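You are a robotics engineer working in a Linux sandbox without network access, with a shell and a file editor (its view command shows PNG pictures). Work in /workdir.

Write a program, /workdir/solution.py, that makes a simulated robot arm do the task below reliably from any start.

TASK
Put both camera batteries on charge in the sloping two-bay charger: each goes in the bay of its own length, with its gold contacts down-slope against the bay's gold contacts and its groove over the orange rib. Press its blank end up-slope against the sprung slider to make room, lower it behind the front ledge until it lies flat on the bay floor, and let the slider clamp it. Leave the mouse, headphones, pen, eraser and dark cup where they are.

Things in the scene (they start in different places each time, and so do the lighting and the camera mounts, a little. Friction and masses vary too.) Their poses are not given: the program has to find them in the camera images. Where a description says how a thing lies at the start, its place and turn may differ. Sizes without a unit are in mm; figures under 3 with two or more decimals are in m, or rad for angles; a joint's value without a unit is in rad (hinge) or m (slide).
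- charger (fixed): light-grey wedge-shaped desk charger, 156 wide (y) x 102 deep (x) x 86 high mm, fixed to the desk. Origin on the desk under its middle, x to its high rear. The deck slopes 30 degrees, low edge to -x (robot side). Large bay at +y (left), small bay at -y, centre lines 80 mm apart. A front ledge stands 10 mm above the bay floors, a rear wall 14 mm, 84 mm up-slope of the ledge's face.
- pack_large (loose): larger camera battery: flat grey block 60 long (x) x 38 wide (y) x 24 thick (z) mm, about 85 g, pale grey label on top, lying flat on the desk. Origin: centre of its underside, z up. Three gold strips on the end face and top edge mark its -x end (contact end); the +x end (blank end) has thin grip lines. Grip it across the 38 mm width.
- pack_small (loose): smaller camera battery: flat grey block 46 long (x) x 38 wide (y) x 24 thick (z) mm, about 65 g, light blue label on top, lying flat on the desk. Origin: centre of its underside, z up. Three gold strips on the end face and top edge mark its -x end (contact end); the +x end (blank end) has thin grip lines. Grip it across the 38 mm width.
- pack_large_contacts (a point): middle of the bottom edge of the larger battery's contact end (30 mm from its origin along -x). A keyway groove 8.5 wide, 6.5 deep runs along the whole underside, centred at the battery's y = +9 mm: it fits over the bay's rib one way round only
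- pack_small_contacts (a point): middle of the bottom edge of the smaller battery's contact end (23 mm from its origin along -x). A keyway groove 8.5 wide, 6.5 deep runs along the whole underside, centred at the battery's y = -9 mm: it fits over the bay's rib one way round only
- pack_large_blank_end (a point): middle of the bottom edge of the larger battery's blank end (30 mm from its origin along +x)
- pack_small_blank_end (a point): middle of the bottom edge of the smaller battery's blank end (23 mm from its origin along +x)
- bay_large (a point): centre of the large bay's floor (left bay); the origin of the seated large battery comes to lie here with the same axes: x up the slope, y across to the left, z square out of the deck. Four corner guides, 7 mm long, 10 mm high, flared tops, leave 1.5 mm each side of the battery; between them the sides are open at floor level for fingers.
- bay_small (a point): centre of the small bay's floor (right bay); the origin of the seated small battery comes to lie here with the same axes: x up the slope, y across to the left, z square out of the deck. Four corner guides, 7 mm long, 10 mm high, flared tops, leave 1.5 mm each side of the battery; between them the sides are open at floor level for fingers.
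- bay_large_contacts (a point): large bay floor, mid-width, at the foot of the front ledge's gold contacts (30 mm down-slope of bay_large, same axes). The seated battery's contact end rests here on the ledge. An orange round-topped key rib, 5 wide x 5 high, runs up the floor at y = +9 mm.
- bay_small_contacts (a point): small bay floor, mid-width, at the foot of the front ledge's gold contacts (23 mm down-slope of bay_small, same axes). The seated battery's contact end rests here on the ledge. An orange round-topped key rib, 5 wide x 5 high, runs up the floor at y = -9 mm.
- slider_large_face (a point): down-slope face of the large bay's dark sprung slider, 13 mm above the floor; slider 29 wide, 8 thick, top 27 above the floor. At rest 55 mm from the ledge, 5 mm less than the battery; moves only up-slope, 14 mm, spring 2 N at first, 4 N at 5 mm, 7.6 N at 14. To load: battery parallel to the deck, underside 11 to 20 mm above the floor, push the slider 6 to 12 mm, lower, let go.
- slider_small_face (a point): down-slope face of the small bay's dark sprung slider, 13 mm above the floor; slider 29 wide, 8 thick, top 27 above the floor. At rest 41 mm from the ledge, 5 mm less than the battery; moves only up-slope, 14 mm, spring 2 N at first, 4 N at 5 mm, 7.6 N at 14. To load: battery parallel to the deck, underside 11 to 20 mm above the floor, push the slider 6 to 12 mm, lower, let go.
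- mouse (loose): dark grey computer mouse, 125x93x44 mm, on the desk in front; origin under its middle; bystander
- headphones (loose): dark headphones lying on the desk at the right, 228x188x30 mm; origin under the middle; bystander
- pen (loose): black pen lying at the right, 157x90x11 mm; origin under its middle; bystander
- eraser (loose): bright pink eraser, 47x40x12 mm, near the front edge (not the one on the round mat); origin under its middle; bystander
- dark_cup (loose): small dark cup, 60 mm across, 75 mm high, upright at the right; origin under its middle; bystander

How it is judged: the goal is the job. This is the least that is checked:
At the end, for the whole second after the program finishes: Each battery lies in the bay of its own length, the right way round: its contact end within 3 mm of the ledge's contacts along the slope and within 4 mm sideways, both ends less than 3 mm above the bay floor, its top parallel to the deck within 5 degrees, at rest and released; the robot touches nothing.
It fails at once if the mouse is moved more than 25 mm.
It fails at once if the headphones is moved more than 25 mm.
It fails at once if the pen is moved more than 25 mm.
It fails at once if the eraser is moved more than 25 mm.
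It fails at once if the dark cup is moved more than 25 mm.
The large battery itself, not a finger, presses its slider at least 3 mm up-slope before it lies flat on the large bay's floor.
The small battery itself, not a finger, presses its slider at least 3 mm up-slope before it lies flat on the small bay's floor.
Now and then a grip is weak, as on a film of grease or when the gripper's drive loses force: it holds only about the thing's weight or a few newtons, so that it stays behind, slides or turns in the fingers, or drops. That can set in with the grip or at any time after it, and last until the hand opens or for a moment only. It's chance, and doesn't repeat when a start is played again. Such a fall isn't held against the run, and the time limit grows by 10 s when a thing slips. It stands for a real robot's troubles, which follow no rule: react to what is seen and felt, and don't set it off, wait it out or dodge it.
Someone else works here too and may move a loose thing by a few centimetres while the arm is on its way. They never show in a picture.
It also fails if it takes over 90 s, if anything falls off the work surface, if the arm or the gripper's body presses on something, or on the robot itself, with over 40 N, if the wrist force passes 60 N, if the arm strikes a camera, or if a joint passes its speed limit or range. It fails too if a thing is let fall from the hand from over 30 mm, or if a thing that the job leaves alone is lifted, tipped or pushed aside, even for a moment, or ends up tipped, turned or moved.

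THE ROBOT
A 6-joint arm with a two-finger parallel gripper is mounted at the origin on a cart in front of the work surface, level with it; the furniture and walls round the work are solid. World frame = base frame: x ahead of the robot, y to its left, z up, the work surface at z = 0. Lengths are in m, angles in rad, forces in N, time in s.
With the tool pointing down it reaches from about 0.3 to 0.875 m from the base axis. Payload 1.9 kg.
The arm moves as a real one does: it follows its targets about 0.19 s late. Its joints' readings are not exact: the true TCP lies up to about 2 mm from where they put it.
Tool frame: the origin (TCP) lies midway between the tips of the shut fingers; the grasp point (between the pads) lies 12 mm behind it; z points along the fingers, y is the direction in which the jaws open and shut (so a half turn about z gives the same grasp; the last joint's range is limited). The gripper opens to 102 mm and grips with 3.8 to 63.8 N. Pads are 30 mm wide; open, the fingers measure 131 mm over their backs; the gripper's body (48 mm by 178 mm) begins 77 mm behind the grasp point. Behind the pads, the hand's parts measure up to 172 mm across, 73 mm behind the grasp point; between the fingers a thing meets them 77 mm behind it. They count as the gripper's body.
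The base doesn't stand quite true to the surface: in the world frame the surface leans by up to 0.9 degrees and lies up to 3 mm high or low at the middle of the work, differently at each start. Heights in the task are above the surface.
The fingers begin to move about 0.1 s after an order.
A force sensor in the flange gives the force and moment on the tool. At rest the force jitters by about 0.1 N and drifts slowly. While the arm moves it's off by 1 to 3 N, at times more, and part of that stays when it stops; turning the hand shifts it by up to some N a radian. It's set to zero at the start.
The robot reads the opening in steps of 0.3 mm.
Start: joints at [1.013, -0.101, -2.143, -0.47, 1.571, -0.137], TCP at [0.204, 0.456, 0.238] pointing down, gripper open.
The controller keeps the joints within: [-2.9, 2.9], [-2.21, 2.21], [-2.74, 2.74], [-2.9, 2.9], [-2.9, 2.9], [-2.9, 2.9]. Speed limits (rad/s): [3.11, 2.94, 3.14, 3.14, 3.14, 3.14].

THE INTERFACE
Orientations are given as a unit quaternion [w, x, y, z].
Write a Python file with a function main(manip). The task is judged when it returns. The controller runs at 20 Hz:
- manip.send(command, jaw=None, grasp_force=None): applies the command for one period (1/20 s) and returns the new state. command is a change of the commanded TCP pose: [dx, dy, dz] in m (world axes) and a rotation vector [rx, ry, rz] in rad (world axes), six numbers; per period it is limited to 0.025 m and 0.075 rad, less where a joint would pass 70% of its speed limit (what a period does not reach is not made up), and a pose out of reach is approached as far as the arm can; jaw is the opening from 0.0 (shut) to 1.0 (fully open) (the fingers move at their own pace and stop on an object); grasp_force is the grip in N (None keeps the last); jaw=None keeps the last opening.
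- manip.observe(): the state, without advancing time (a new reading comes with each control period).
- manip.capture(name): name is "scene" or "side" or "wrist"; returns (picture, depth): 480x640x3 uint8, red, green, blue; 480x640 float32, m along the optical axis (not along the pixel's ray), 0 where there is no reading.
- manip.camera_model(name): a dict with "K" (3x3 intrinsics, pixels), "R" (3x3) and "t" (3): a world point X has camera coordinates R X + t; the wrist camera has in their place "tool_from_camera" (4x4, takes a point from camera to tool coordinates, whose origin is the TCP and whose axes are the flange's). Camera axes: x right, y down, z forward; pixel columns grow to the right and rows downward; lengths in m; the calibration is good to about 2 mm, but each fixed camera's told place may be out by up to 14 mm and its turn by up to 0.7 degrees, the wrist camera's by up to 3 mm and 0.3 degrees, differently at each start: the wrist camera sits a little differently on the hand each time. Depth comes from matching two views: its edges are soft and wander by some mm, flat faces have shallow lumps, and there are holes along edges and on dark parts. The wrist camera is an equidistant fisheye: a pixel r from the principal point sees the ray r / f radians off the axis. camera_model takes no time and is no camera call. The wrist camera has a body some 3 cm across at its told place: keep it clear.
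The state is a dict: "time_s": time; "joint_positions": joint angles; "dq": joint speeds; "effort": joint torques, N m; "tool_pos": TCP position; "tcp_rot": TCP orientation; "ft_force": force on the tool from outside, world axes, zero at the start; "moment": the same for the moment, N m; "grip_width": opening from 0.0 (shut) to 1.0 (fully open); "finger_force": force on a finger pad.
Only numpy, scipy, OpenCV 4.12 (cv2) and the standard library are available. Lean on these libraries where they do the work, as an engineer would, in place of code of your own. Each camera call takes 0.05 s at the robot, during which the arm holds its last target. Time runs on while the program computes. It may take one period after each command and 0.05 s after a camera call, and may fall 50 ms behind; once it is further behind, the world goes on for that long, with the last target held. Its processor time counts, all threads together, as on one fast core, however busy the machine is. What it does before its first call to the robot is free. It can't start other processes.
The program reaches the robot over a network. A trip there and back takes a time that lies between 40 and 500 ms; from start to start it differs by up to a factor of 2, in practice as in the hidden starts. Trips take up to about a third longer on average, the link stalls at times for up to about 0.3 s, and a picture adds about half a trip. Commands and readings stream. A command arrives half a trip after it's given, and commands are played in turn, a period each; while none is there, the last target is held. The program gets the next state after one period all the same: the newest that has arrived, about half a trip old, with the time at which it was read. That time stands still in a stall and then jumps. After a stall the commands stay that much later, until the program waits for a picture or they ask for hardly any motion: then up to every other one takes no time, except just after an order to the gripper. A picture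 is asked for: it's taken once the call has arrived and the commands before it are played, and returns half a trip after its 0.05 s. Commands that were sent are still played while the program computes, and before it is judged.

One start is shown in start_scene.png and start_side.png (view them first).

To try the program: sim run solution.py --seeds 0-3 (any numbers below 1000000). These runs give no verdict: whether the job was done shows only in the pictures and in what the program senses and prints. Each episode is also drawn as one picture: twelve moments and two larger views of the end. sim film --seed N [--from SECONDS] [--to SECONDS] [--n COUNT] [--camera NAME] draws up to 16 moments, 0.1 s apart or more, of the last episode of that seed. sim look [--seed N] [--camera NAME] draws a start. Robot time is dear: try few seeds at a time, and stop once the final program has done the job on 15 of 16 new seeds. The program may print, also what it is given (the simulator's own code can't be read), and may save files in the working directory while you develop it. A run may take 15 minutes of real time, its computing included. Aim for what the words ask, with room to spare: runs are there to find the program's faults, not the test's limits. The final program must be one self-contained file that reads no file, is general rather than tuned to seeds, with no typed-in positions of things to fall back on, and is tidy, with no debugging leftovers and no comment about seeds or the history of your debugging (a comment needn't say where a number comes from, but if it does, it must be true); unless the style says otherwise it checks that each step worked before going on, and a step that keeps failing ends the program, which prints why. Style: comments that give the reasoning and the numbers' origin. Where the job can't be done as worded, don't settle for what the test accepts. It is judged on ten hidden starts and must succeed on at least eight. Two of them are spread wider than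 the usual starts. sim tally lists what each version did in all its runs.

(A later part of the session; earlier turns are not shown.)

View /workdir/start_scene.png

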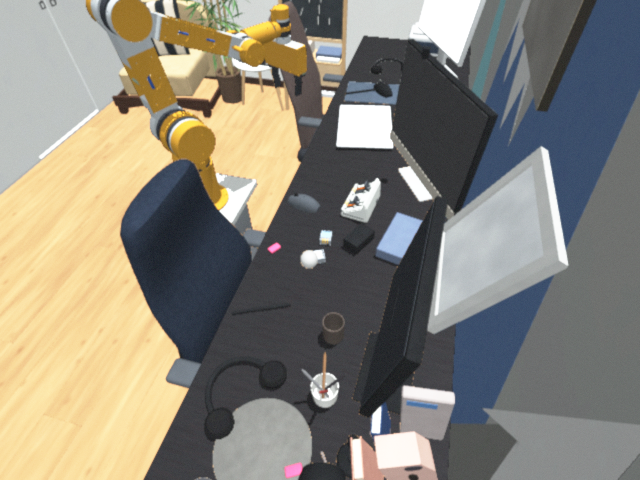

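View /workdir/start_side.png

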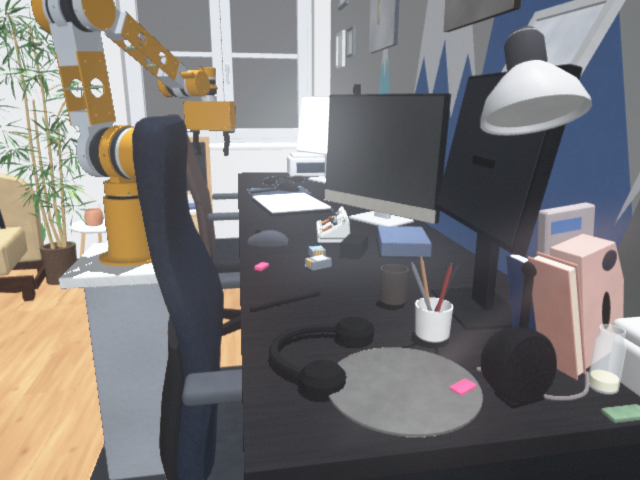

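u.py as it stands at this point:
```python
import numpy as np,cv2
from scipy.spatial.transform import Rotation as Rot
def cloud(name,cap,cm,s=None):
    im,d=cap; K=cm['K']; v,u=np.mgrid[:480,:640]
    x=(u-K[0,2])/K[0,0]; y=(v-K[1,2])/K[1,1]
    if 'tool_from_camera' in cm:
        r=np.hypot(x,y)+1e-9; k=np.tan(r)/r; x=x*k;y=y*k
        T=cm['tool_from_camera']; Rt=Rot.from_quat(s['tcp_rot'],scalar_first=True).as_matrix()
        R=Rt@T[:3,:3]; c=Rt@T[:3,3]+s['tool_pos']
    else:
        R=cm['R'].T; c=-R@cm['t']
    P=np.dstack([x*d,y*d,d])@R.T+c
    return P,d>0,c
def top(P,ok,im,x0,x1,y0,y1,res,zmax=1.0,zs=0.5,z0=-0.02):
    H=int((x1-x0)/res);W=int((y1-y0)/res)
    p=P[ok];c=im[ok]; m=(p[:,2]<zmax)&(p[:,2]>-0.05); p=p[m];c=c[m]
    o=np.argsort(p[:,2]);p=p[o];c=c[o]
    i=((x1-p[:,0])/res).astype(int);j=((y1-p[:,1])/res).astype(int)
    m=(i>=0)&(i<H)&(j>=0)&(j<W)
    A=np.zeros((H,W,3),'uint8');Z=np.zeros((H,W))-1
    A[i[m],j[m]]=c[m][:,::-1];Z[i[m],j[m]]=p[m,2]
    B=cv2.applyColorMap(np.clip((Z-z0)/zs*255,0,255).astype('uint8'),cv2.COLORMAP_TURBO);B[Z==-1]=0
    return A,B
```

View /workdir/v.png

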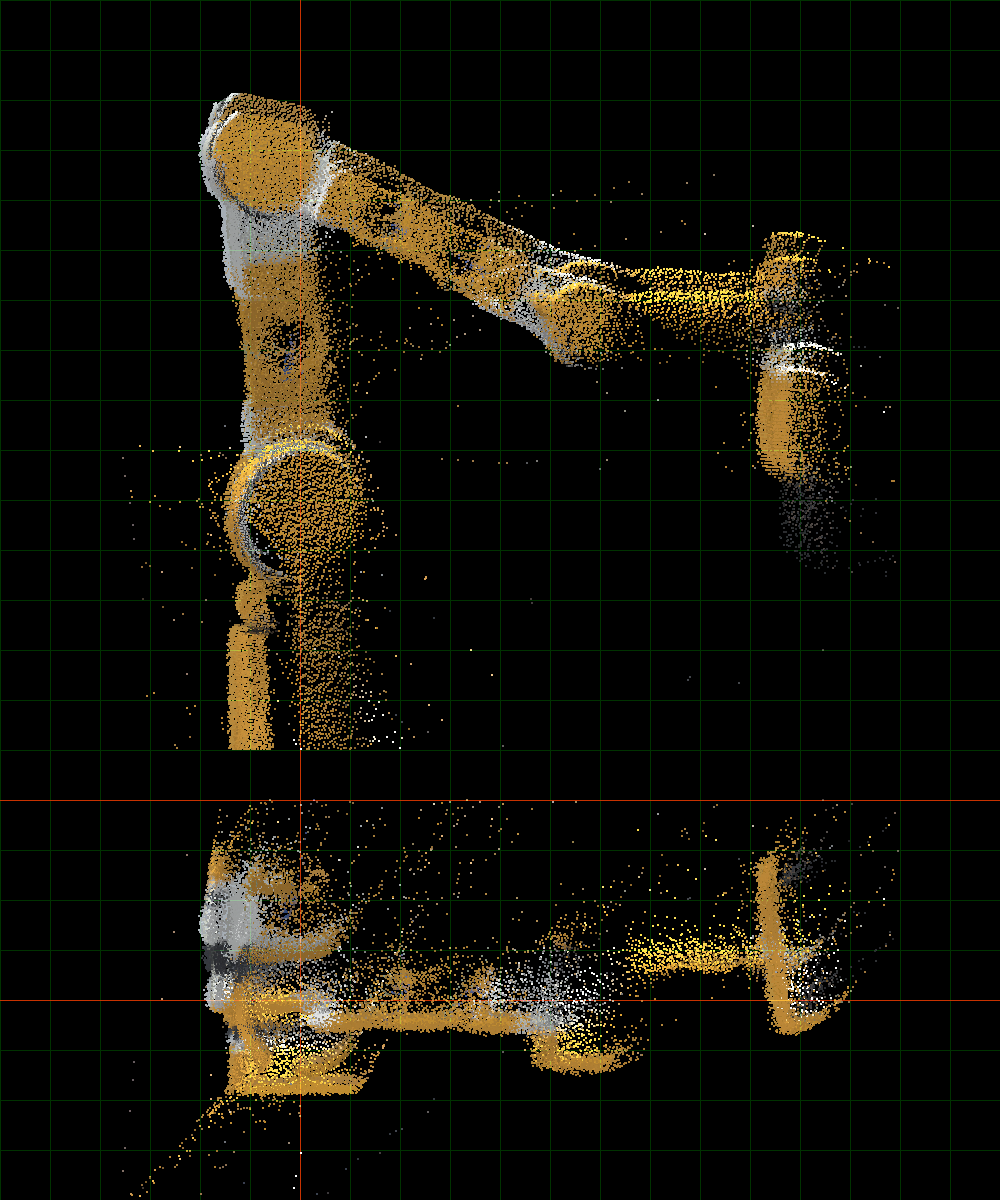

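```bash
cd /workdir; cat > g.py <<'E'
from u import *
import pickle,glob
def proj(X,cm,s):
    T=cm['tool_from_camera'];K=cm['K']; Rt=Rot.from_quat(s['tcp_rot'],scalar_first=True).as_matrix()
    R=Rt@T[:3,:3]; c=Rt@T[:3,3]+s['tool_pos']; x=(X-c)@R; r=np.hypot(x[...,0],x[...,1]);k=np.arctan2(r,x[...,2])/r
    return (x[...,0]*k*K[0,0]+K[0,2]).astype('f'),(x[...,1]*k*K[1,1]+K[1,2]).astype('f')
def plane(p,rng=np.random.default_rng(0)):
    best=None
    for _ in range(300):
        a,b,c=p[rng.choice(len(p),3)];n=np.cross(b-a,c-a);n/=np.linalg.norm(n)+1e-12
        m=abs((p-a)@n)<.0012
        if best is None or m.sum()>best.sum():best=m
    for _ in range(3):
        c=p[best].mean(0);n=np.linalg.svd(p[best]-c,full_matrices=False)[2][2];best=abs((p-c)@n)<.0012
    return c,n*np.sign(n[2])
if __name__=='__main__':
  o=[]
  for fn,i in zip(sorted(glob.glob('d/p1*')),(3,3)):
    f,sh,log=pickle.load(open(fn,'rb'));cap,cm,s=sh[i]
    P,ok,c=cloud('w',*sh[i]);im=cap[0].astype(int)
    org=ok&(im[...,0]-im[...,2]>150)&(im[...,1]<170)&(P[...,2]<.1)&(P[...,0]>.4);c0=P[org].mean(0)
    c,n=plane(P[ok&(np.linalg.norm(P-c0,axis=2)<.07)&(P[...,2]>.02)]);print(n,np.degrees(np.arccos(n[2])))
    y=np.cross(n,[0,0,1]);y/=np.linalg.norm(y);y*=np.sign(y[1]);x=np.cross(y,n);R=np.c_[x,y,n]
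    q=(P[org]-c)@R; ya=np.median(q[q[:,1]>q[:,1].mean(),1]);yb=np.median(q[q[:,1]<q[:,1].mean(),1]);print('rib',ya-yb,np.median(q[:,2]))
    c=c+y*(ya+yb)/2+x*(np.percentile(q[:,0],1)-.002)
    q=(P[ok]-c)@R
    A,B=top(q[None],np.ones((1,len(q)),bool),cap[0][ok][None],-.02,.11,-.09,.09,.001,zmax=.04,zs=.04,z0=-.005)
    S,Y=np.mgrid[.11:-.02:650j,.09:-.09:900j]
    r=[cv2.resize(B,(900,650),interpolation=0),cv2.remap(cap[0][...,::-1],*proj(c+np.dstack([S,Y,S*0+.010])@R.T,cm,s),cv2.INTER_CUBIC)]
    for a in r:
      a[::50]//=2;a[:,::50]//=2
    o.append(np.hstack(r))
    for yy in (0,.04,-.04,.06):
      m=abs(q[:,1]-yy)<.002
      print(yy,[ (int(k*1e3),round(1e3*np.median(q[m&(abs(q[:,0]-k)<.001),2]),1).item()) for k in np.arange(-.014,.1,.003) if (m&(abs(q[:,0]-k)<.001)).any()])
  cv2.imwrite('v.png',np.vstack(o))
E
python3 g.py
```

View /workdir/v.png

```text
[-0.48440999  0.10109959  0.86897977] 29.65970278043204
rib 0.09586559718427225 0.004121056797136893
0 [(-14, -0.8), (-11, 2.1), (-7, 5.2), (-4, 7.9), (-1, 9.3), (1, 9.2), (4, 4.5), (7, 0.3), (10, 0.2), (13, 0.5), (16, 0.0), (19, -0.6), (22, -0.4), (25, -0.8), (28, -1.1), (31, -0.4), (34, 0.2), (37, -0.1), (40, 0.2), (43, -0.3), (46, -0.5), (49, -1.1), (52, -1.1), (55, -0.1), (58, 0.3), (61, 0.1), (64, -0.3), (67, -0.0), (70, -0.7), (73, -0.7), (76, -0.7), (79, -74.3), (82, -75.9), (85, -78.1), (88, -52.9), (91, 13.0), (94, 3.1), (97, 204.7)]
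0.04 [(-7, 4.0), (-4, 7.2), (-1, 9.3), (1, 9.9), (4, 4.8), (7, -0.4), (10, -0.7), (13, -0.5), (16, -0.2), (19, -0.0), (22, 0.7), (25, 0.0), (28, -0.2), (31, -0.5), (34, -0.3), (37, -0.8), (40, -0.3), (43, 3.1), (46, 171.1), (49, 91.0), (55, 20.4), (58, 23.0), (61, 26.0), (64, 27.0), (67, 15.3), (70, -0.3), (73, -69.9), (76, -72.7), (79, 200.8), (82, 203.6), (85, 15.2), (88, 14.4), (91, 210.5), (94, 214.6), (97, 218.5)]
-0.04 [(-7, 6.3), (-4, 8.9), (-1, 10.1), (1, 7.7), (4, 0.7), (7, -0.1), (10, -0.4), (13, 0.3), (16, -0.3), (19, -0.2), (22, 0.8), (25, 4.1), (28, 7.2), (31, 10.6), (34, 14.9), (40, 22.1), (43, 24.4), (46, 27.7), (49, 20.8), (52, 1.3), (55, 1.9), (58, 185.4), (61, 10.6), (64, 14.1), (67, 15.9), (70, 14.6), (73, 14.7), (76, 14.6), (79, 14.9), (82, 15.1), (85, 13.6), (88, 12.4), (91, 12.6), (94, -0.3), (97, -86.7)]
0.06 [(-14, 130.4), (-4, 5.2), (-1, 7.7), (1, 9.4), (4, 7.7), (7, 2.3), (10, 1.4), (13, 0.4), (16, -0.0), (19, -0.0), (22, 0.0), (25, 0.2), (28, -0.0), (31, 0.1), (34, 0.5), (37, 0.2), (40, 0.4), (43, 1.4), (46, 5.0), (49, 8.2), (52, 5.3), (55, 11.9), (58, 6.5), (61, 5.8), (64, 2.7), (67, 0.4), (70, 0.0), (73, -68.3), (76, -71.6), (79, -74.1), (82, -76.5), (85, -77.5), (88, -79.1), (91, 12.8), (94, 13.0), (97, 1.3)]
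[-0.47085721 -0.11611493  0.87453462] 29.01005364070742
rib 0.09765614088458144 0.003794447968828142
0 [(-11, 7.5), (-7, 9.7), (-4, 9.3), (-1, 4.0), (1, -0.4), (4, -0.2), (7, -0.1), (10, -0.0), (13, 0.0), (16, -0.2), (19, -0.5), (22, -0.6), (25, -0.5), (28, -0.4), (31, -1.0), (34, -0.9), (37, -0.9), (40, 0.4), (43, 0.1), (46, 0.4), (49, -0.2), (52, -0.7), (55, -0.5), (58, -0.8), (61, 0.0), (64, -0.9), (67, -0.9), (70, -0.5), (73, 0.8), (76, 164.5), (79, -77.4), (82, -79.2), (85, 13.9), (88, 11.4), (91, -84.8), (94, -86.3), (97, 30.6)]
0.04 [(-14, 5.4), (-11, 7.5), (-7, 10.4), (-4, 10.3), (-1, 5.6), (1, -0.3), (4, -0.2), (7, -0.1), (10, -0.0), (13, -0.2), (16, 0.1), (19, 0.4), (22, 0.1), (25, 0.1), (28, -0.4), (31, -0.4), (34, -0.5), (37, -0.3), (40, 7.3), (46, 17.6), (49, 20.0), (52, 23.5), (55, 27.3), (58, 27.9), (61, 16.0), (64, 2.5), (67, -70.0), (70, -72.7), (73, -74.5), (76, -75.5), (79, -10.4), (82, 13.8), (85, 13.8), (88, -9.1), (91, -2.7), (94, -86.5), (97, -88.2)]
-0.04 [(-7, 9.5), (-4, 9.5), (-1, 2.2), (1, 0.2), (4, 0.6), (7, 0.0), (10, -0.1), (13, -0.5), (16, 0.5), (19, 3.2), (28, 13.1), (31, 16.2), (34, 20.0), (37, 22.4), (40, 25.7), (43, 27.2), (46, 13.8), (49, 0.3), (52, 2.2), (55, 6.6), (58, 10.9), (61, 14.2), (64, -68.8), (67, 15.9), (70, 15.4), (73, 15.5), (76, 14.8), (79, 14.9), (82, 13.3), (85, 13.5), (88, 6.5), (91, -82.9), (94, -87.8), (97, -89.1)]
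0.06 [(-14, 3.0), (-7, 8.0), (-4, 9.4), (-1, 5.5), (1, 0.4), (4, 0.7), (7, 1.0), (10, 0.6), (13, 1.0), (16, 1.3), (19, 0.2), (22, 0.1), (25, 0.0), (28, 0.6), (31, 1.6), (34, 4.4), (37, 6.3), (40, 10.0), (43, 12.7), (46, 16.3), (49, 15.8), (52, 73.6), (55, 11.5), (58, 3.8), (61, 0.2), (64, 0.2), (67, -69.8), (70, -72.8), (73, -74.8), (76, -75.9), (79, -77.6), (82, -79.4), (85, -80.2), (88, 13.0), (91, -1.1), (94, -87.0), (97, -88.6)]
```

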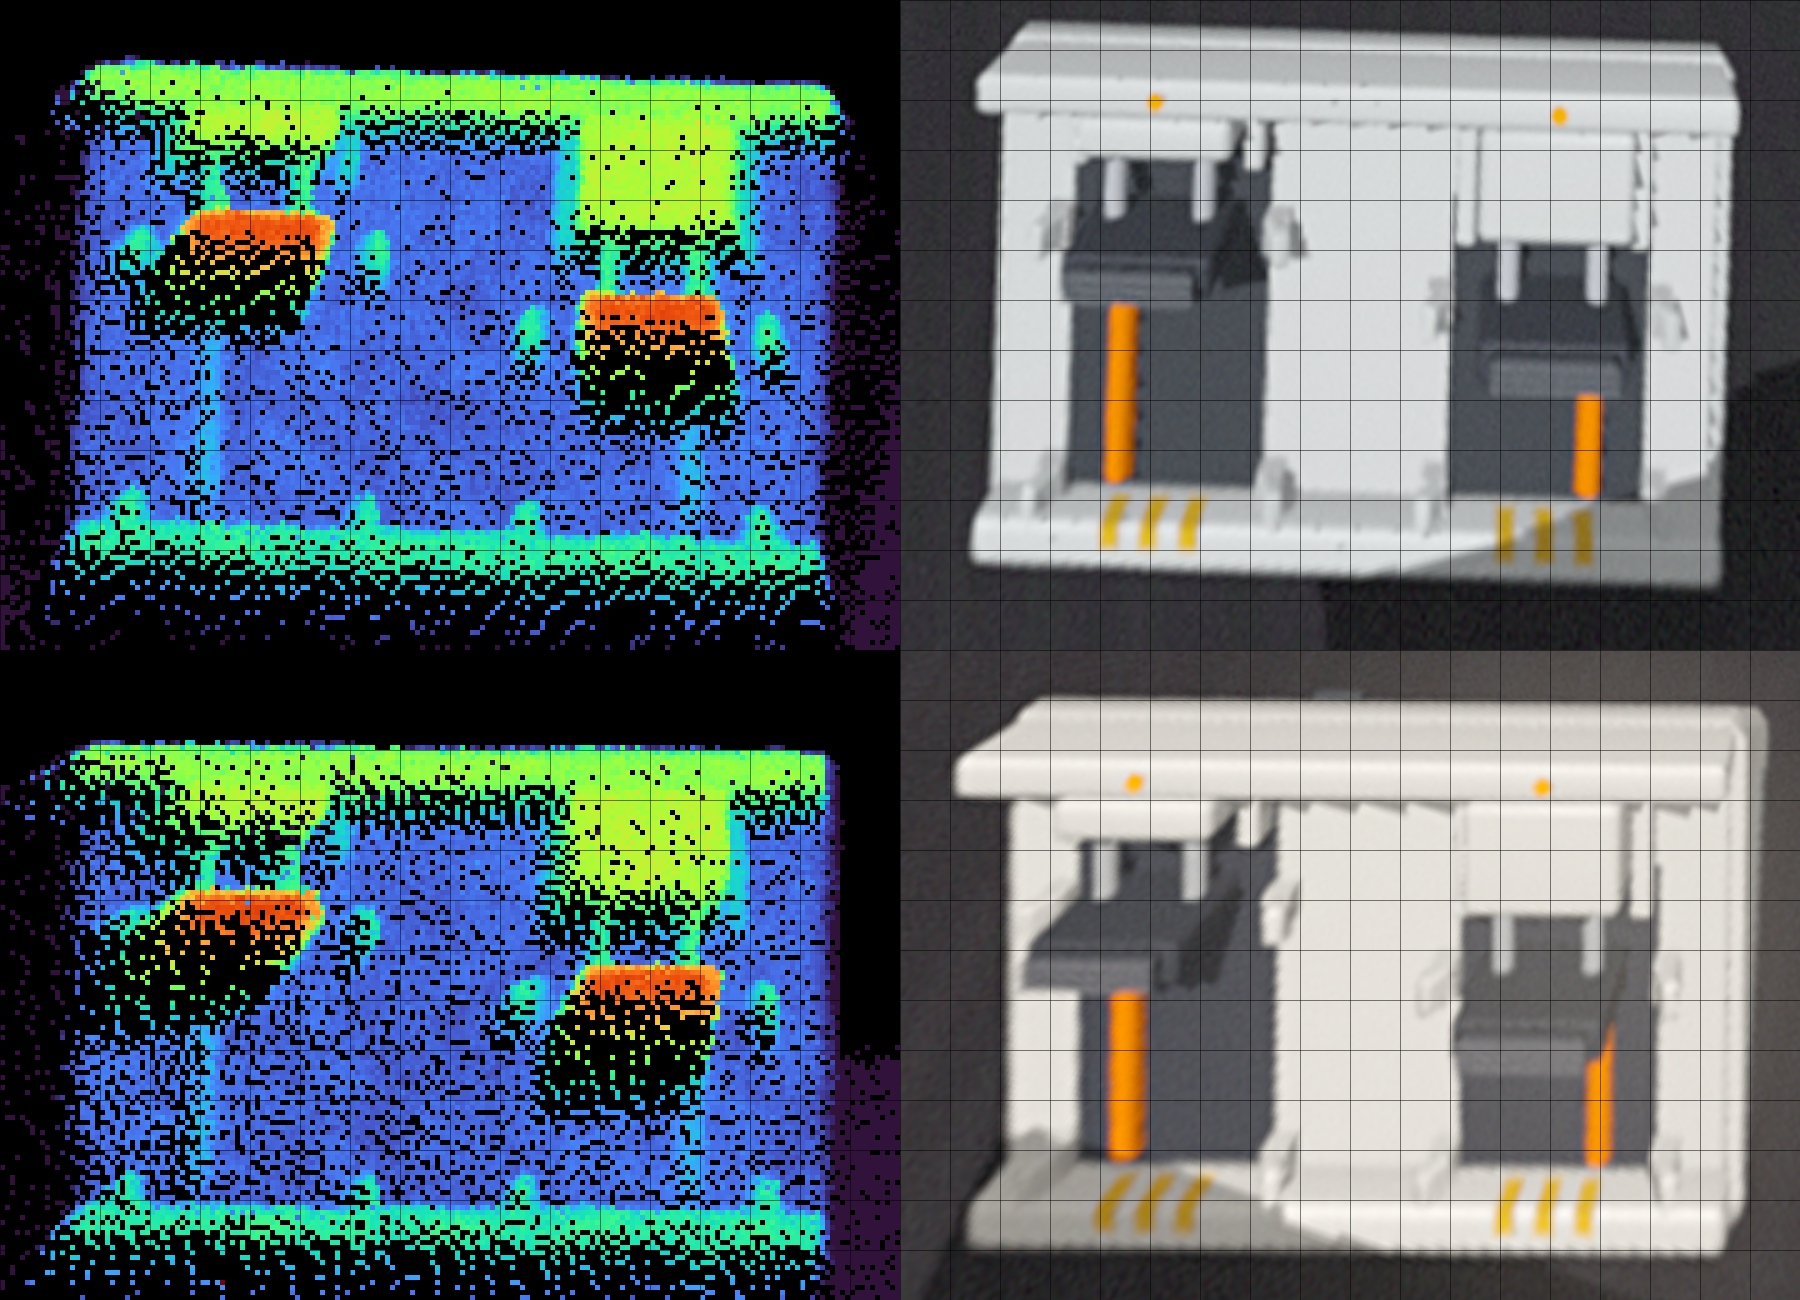

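```bash
cd /workdir; cat > g2.py <<'E'
from g import *
from scipy import ndimage as ni
def hit(uv,cm,s,c,n):
    K=cm['K'];a=(np.array(uv)-K[:2,2])/K[0,0];r=np.linalg.norm(a);d=np.r_[a*np.tan(r)/r,1]
    T=cm['tool_from_camera']; Rt=Rot.from_quat(s['tcp_rot'],scalar_first=True).as_matrix()
    d=Rt@T[:3,:3]@d; o=Rt@T[:3,3]+s['tool_pos']; return o+d*((c-o)@n)/(d@n)
o=[]
for fn in sorted(glob.glob('d/p1*')):
  f,sh,log=pickle.load(open(fn,'rb'))
  for i in (0,1,2,3):
    cap,cm,s=sh[i]
    P,ok,c=cloud('w',*sh[i]);im=cap[0].astype(int)
    org=ok&(im[...,0]-im[...,2]>150)&(im[...,1]<170)&(P[...,2]<.1)&(P[...,0]>.4);c0=P[org].mean(0)
    c,n=plane(P[ok&(np.linalg.norm(P-c0,axis=2)<.07)&(P[...,2]>.02)])
    w=np.clip(im[...,0]-im[...,2]-30,0,None)*(np.linalg.norm(P-c0,axis=2)<.12)*(P[...,2]>c0[2]+.025)
    lab,k=ni.label(w>20);L=[hit(ni.center_of_mass(w,lab,j)[::-1],cm,s,c+.0145*n,n) for j in range(1,k+1) if (lab==j).sum()>3]
    if len(L)!=2: print('leds',len(L));continue
    L.sort(key=lambda p:-p[1]);y=L[0]-L[1];d=np.linalg.norm(y);y/=d;x=np.cross(y,n);R=np.c_[x,y,n];c=(L[0]+L[1])/2-.0145*n-.088*x
    S,Y=np.mgrid[-.012:.012:241j,.028:.036:9j]
    g=cv2.remap(cap[0].astype('f'),*proj(c+np.dstack([S,Y,S*0])@R.T,cm,s),cv2.INTER_LINEAR)[...,2].mean(1)
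    q=(P[org]-c)@R
    print(i,'led gap',round(d*1e3,2),'y.z',y[2].round(4),'foot',round(1e3*S[np.argmin(ni.gaussian_filter1d(g,3,order=1)),0],2),'ribs',np.median(q[q[:,1]>0,1]).round(4),np.median(q[q[:,1]<0,1]).round(4),c.round(4),n.round(3),np.arctan2(-y[0],y[1]).round(4))
    if i==1:
      S,Y=np.mgrid[.11:-.02:650j,.09:-.09:900j]
      a=cv2.remap(cap[0][...,::-1],*proj(c+np.dstack([S,Y,S*0+.010])@R.T,cm,s),cv2.INTER_CUBIC);a[::50]//=2;a[:,::50]//=2;o.append(a)
  cap,cm,s=sh[5];P,ok,c=cloud('w',*sh[5]);m=ok&(P[...,2]>.018)&(P[...,2]<.04)&(np.linalg.norm(P[...,:2]-[.43,-.12],axis=2)<.06)
  c,n=plane(P[m]);m&=abs((P-c)@n)<.002;r=cv2.minAreaRect(P[m][:,:2].astype('f'));print(r)
  a=np.radians(r[2]);x=np.array([np.cos(a),np.sin(a),0]);x-=n*(x@n);R=np.c_[x,np.cross(n,x),n];c=np.r_[r[0],c[2]]
  S,Y=np.mgrid[.035:-.035:650j,.035:-.035:650j]
  a=cv2.remap(cap[0][...,::-1],*proj(c+np.dstack([S,Y,S*0])@R.T,cm,s),cv2.INTER_CUBIC)
  for k in np.arange(0,650,650/14):a[int(k)]//=2;a[:,int(k)]//=2
  o.append(a)
  for i in (0,4,5):
    cap,cm,s=sh[i]
    P,ok,c=cloud('w',cap,cm,dict(tcp_rot=[1,0,0,0],tool_pos=np.zeros(3)))
    p=P[ok&(P[...,2]<.0)]
    q=p[(abs(p[:,0])<.008)]
    yl=lambda sg,z:np.median(q[(abs(q[:,2]-z)<.0012)&(q[:,1]*sg>0),1])*1e3
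    if i==0: print([(z,round(yl(1,-z*1e-3),1).item(),round(yl(-1,-z*1e-3),1).item()) for z in range(6,66,3)])
    b=p[(p[:,2]<-.105)&(p[:,2]>-.12)&(abs(p[:,1])<.05)];fr=p[(p[:,2]<-.04)&(p[:,2]>-.075)&(p[:,0]>.011)]
    print('body x',np.median(b[:,0]),'finger front',np.median(fr[:,0]))
cv2.imwrite('v.png',np.vstack([np.hstack(o[:2]),np.hstack(o[2:])]))
E
python3 g2.py 2>&1 | grep -v -i warn
```

View /workdir/v.png

```text
0 led gap 79.27 y.z 0.0198 foot 1.0 ribs 0.0478 -0.0488 [0.4877 0.1647 0.0376] [-0.486  0.098  0.869] -0.2331
1 led gap 79.39 y.z 0.0095 foot 1.4 ribs 0.0481 -0.0484 [0.4869 0.1637 0.0355] [-0.48   0.105  0.871] -0.232
leds 5
3 led gap 79.34 y.z 0.0173 foot 0.8 ribs 0.0477 -0.0483 [0.4886 0.1642 0.0368] [-0.485  0.101  0.869] -0.235
((0.4323716461658478, -0.12193283438682556), (0.05963674932718277, 0.03701764717698097), 45.287742614746094)
[(6, 53.7, -48.5), (9, 53.8, -47.9), (12, 53.5, -47.7), (15, 53.5, -47.8), (18, 53.6, -47.7), (21, 53.6, -47.7), (24, 53.6, -47.5), (27, 53.9, -47.5), (30, 55.2, -48.8), (33, 56.2, -50.5), (36, 56.2, -50.5), (39, 56.8, -51.0), (42, 57.7, -51.7), (45, 58.6, -52.7), (48, 59.6, -53.6), (51, 60.7, -54.7), (54, 61.0, -55.0), (57, 60.8, -54.6), (60, 60.3, -54.2), (63, 59.7, -53.7)]
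body x 0.022488985945767752 finger front 0.01367926930542912
body x 0.022523642607708685 finger front 0.013670713813586338
body x 0.022500108221293603 finger front 0.013690323636201304
0 led gap 79.78 y.z 0.0064 foot 0.4 ribs 0.0483 -0.0492 [0.4426 0.2043 0.0303] [-0.478 -0.119  0.87 ] 0.2322
leds 3
leds 3
leds 3
((0.4504567086696625, -0.09345532953739166), (0.04474411532282829, 0.03718610480427742), 49.139381408691406)
[(6, 51.3, -51.1), (9, 51.2, -51.1), (12, 50.8, -51.1), (15, 50.9, -51.1), (18, 50.9, -51.1), (21, 50.9, -51.1), (24, 51.1, -51.4), (27, 51.3, -51.7), (30, 52.8, -53.6), (33, 53.3, -54.2), (36, 53.5, -54.3), (39, 54.3, -54.7), (42, 55.3, -55.6), (45, 56.3, -56.7), (48, 57.4, -57.9), (51, 58.1, -58.8), (54, 58.0, -58.8), (57, 57.5, -58.1), (60, 57.0, -57.5), (63, 56.5, -57.0)]
body x 0.02253944024677585 finger front 0.013666833421459301
body x 0.022539028324548967 finger front 0.013688602220596688
body x 0.02255590951156366 finger front 0.013678941000681052
Traceback (most recent call last):
  File "/workdir/g2.py", line 42, in <module>
    cv2.imwrite('v.png',np.vstack([np.hstack(o[:2]),np.hstack(o[2:])]))
                        ~~~~~~~~~^^^^^^^^^^^^^^^^^^^^^^^^^^^^^^^^^^^^^
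ValueError: all the input array dimensions except for the concatenation axis must match exactly, but along dimension 1, the array at index 0 has size 1550 and the array at index 1 has size 650
```

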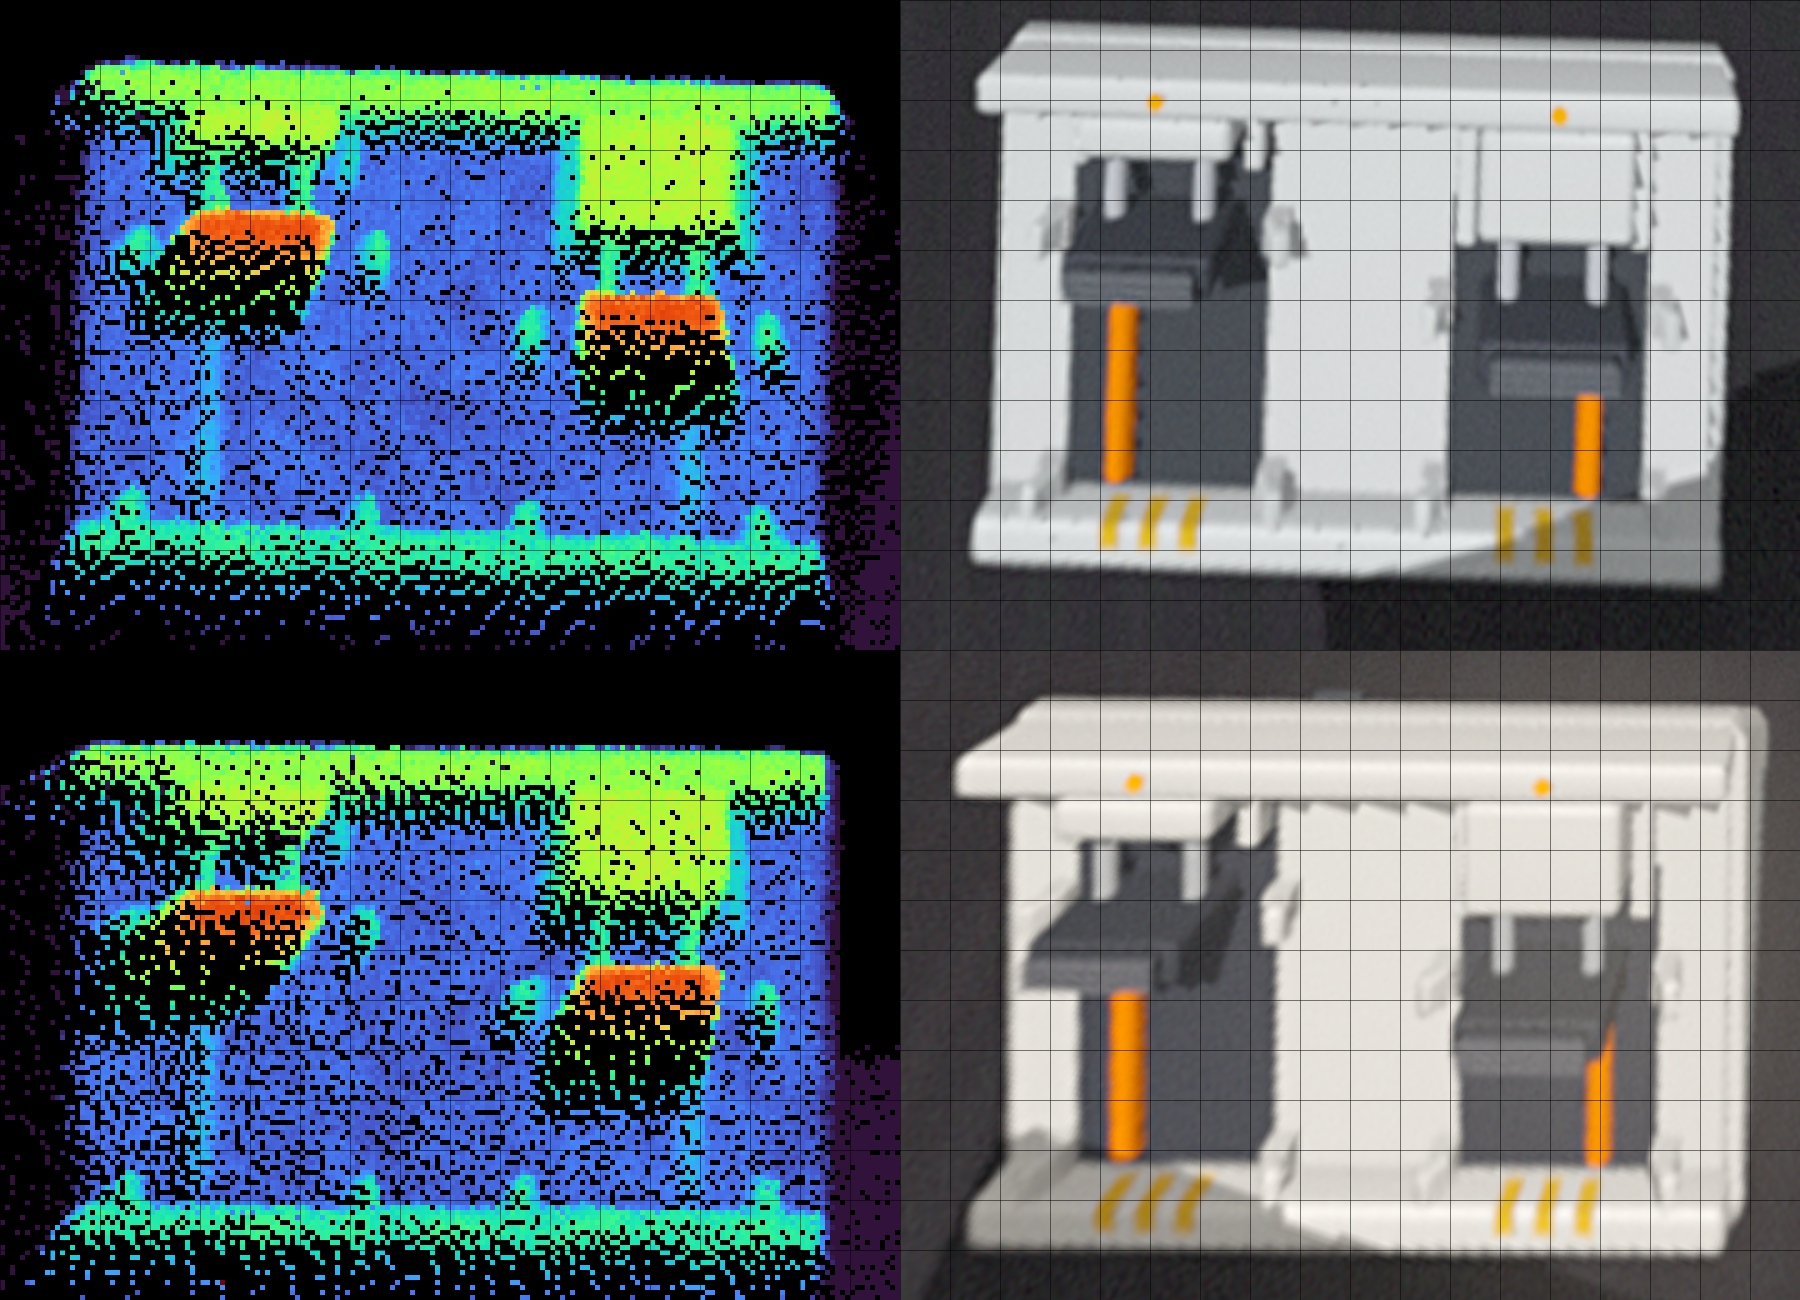

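```bash
cd /workdir; sed -i "s/^cv2.imwrite.*/cv2.imwrite('v.png',np.hstack(o))/" g2.py; python3 g2.py >/dev/null 2>&1
```

View /workdir/v.png

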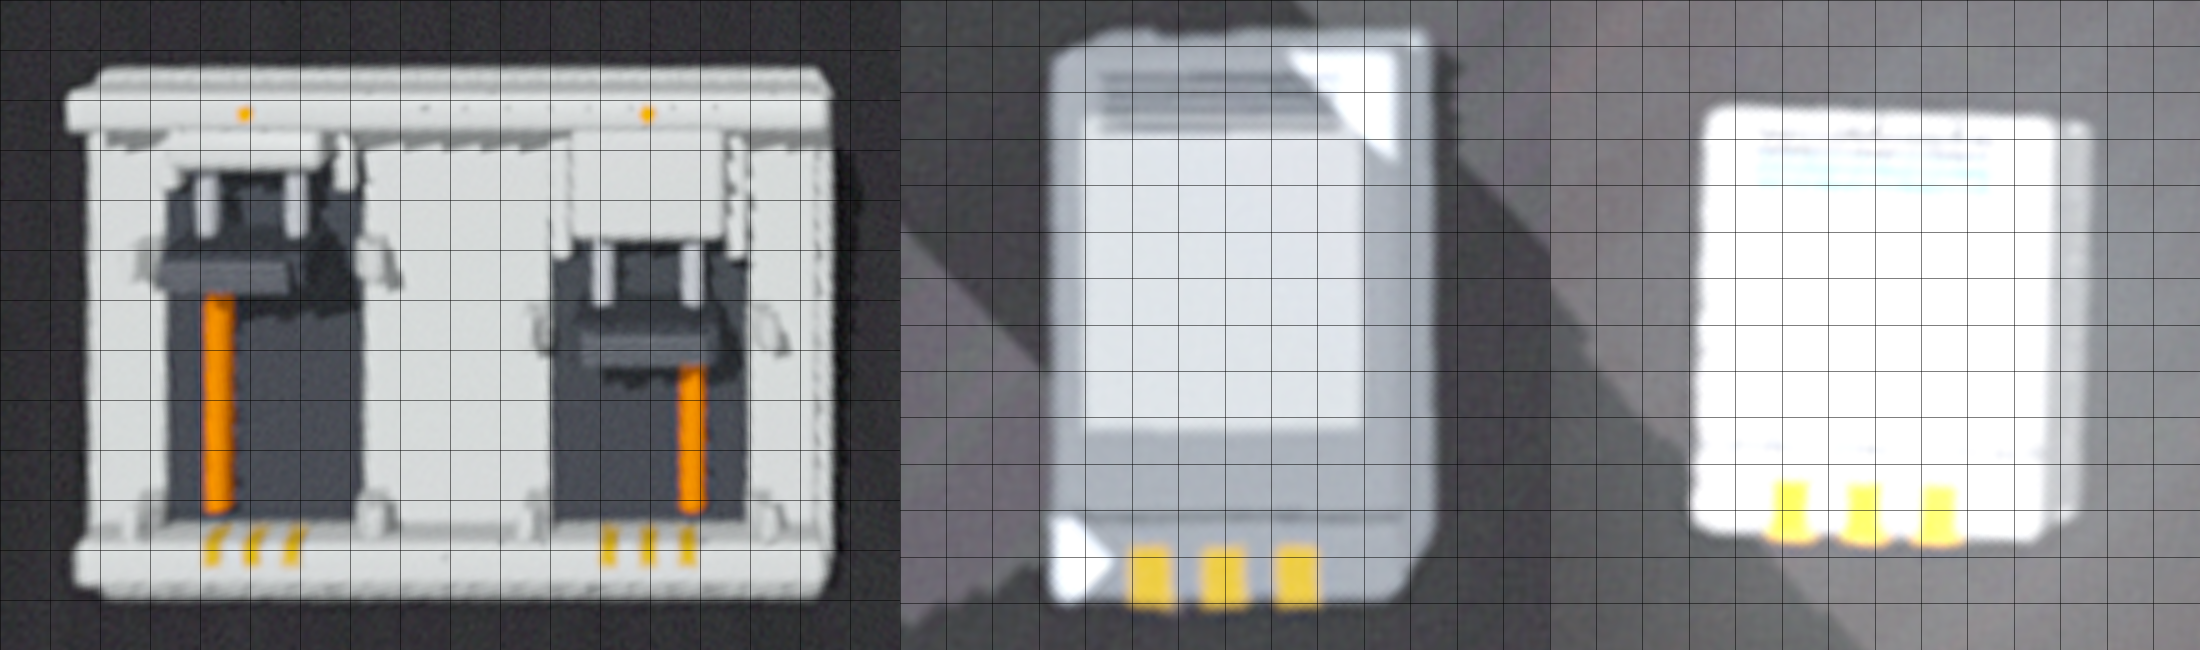

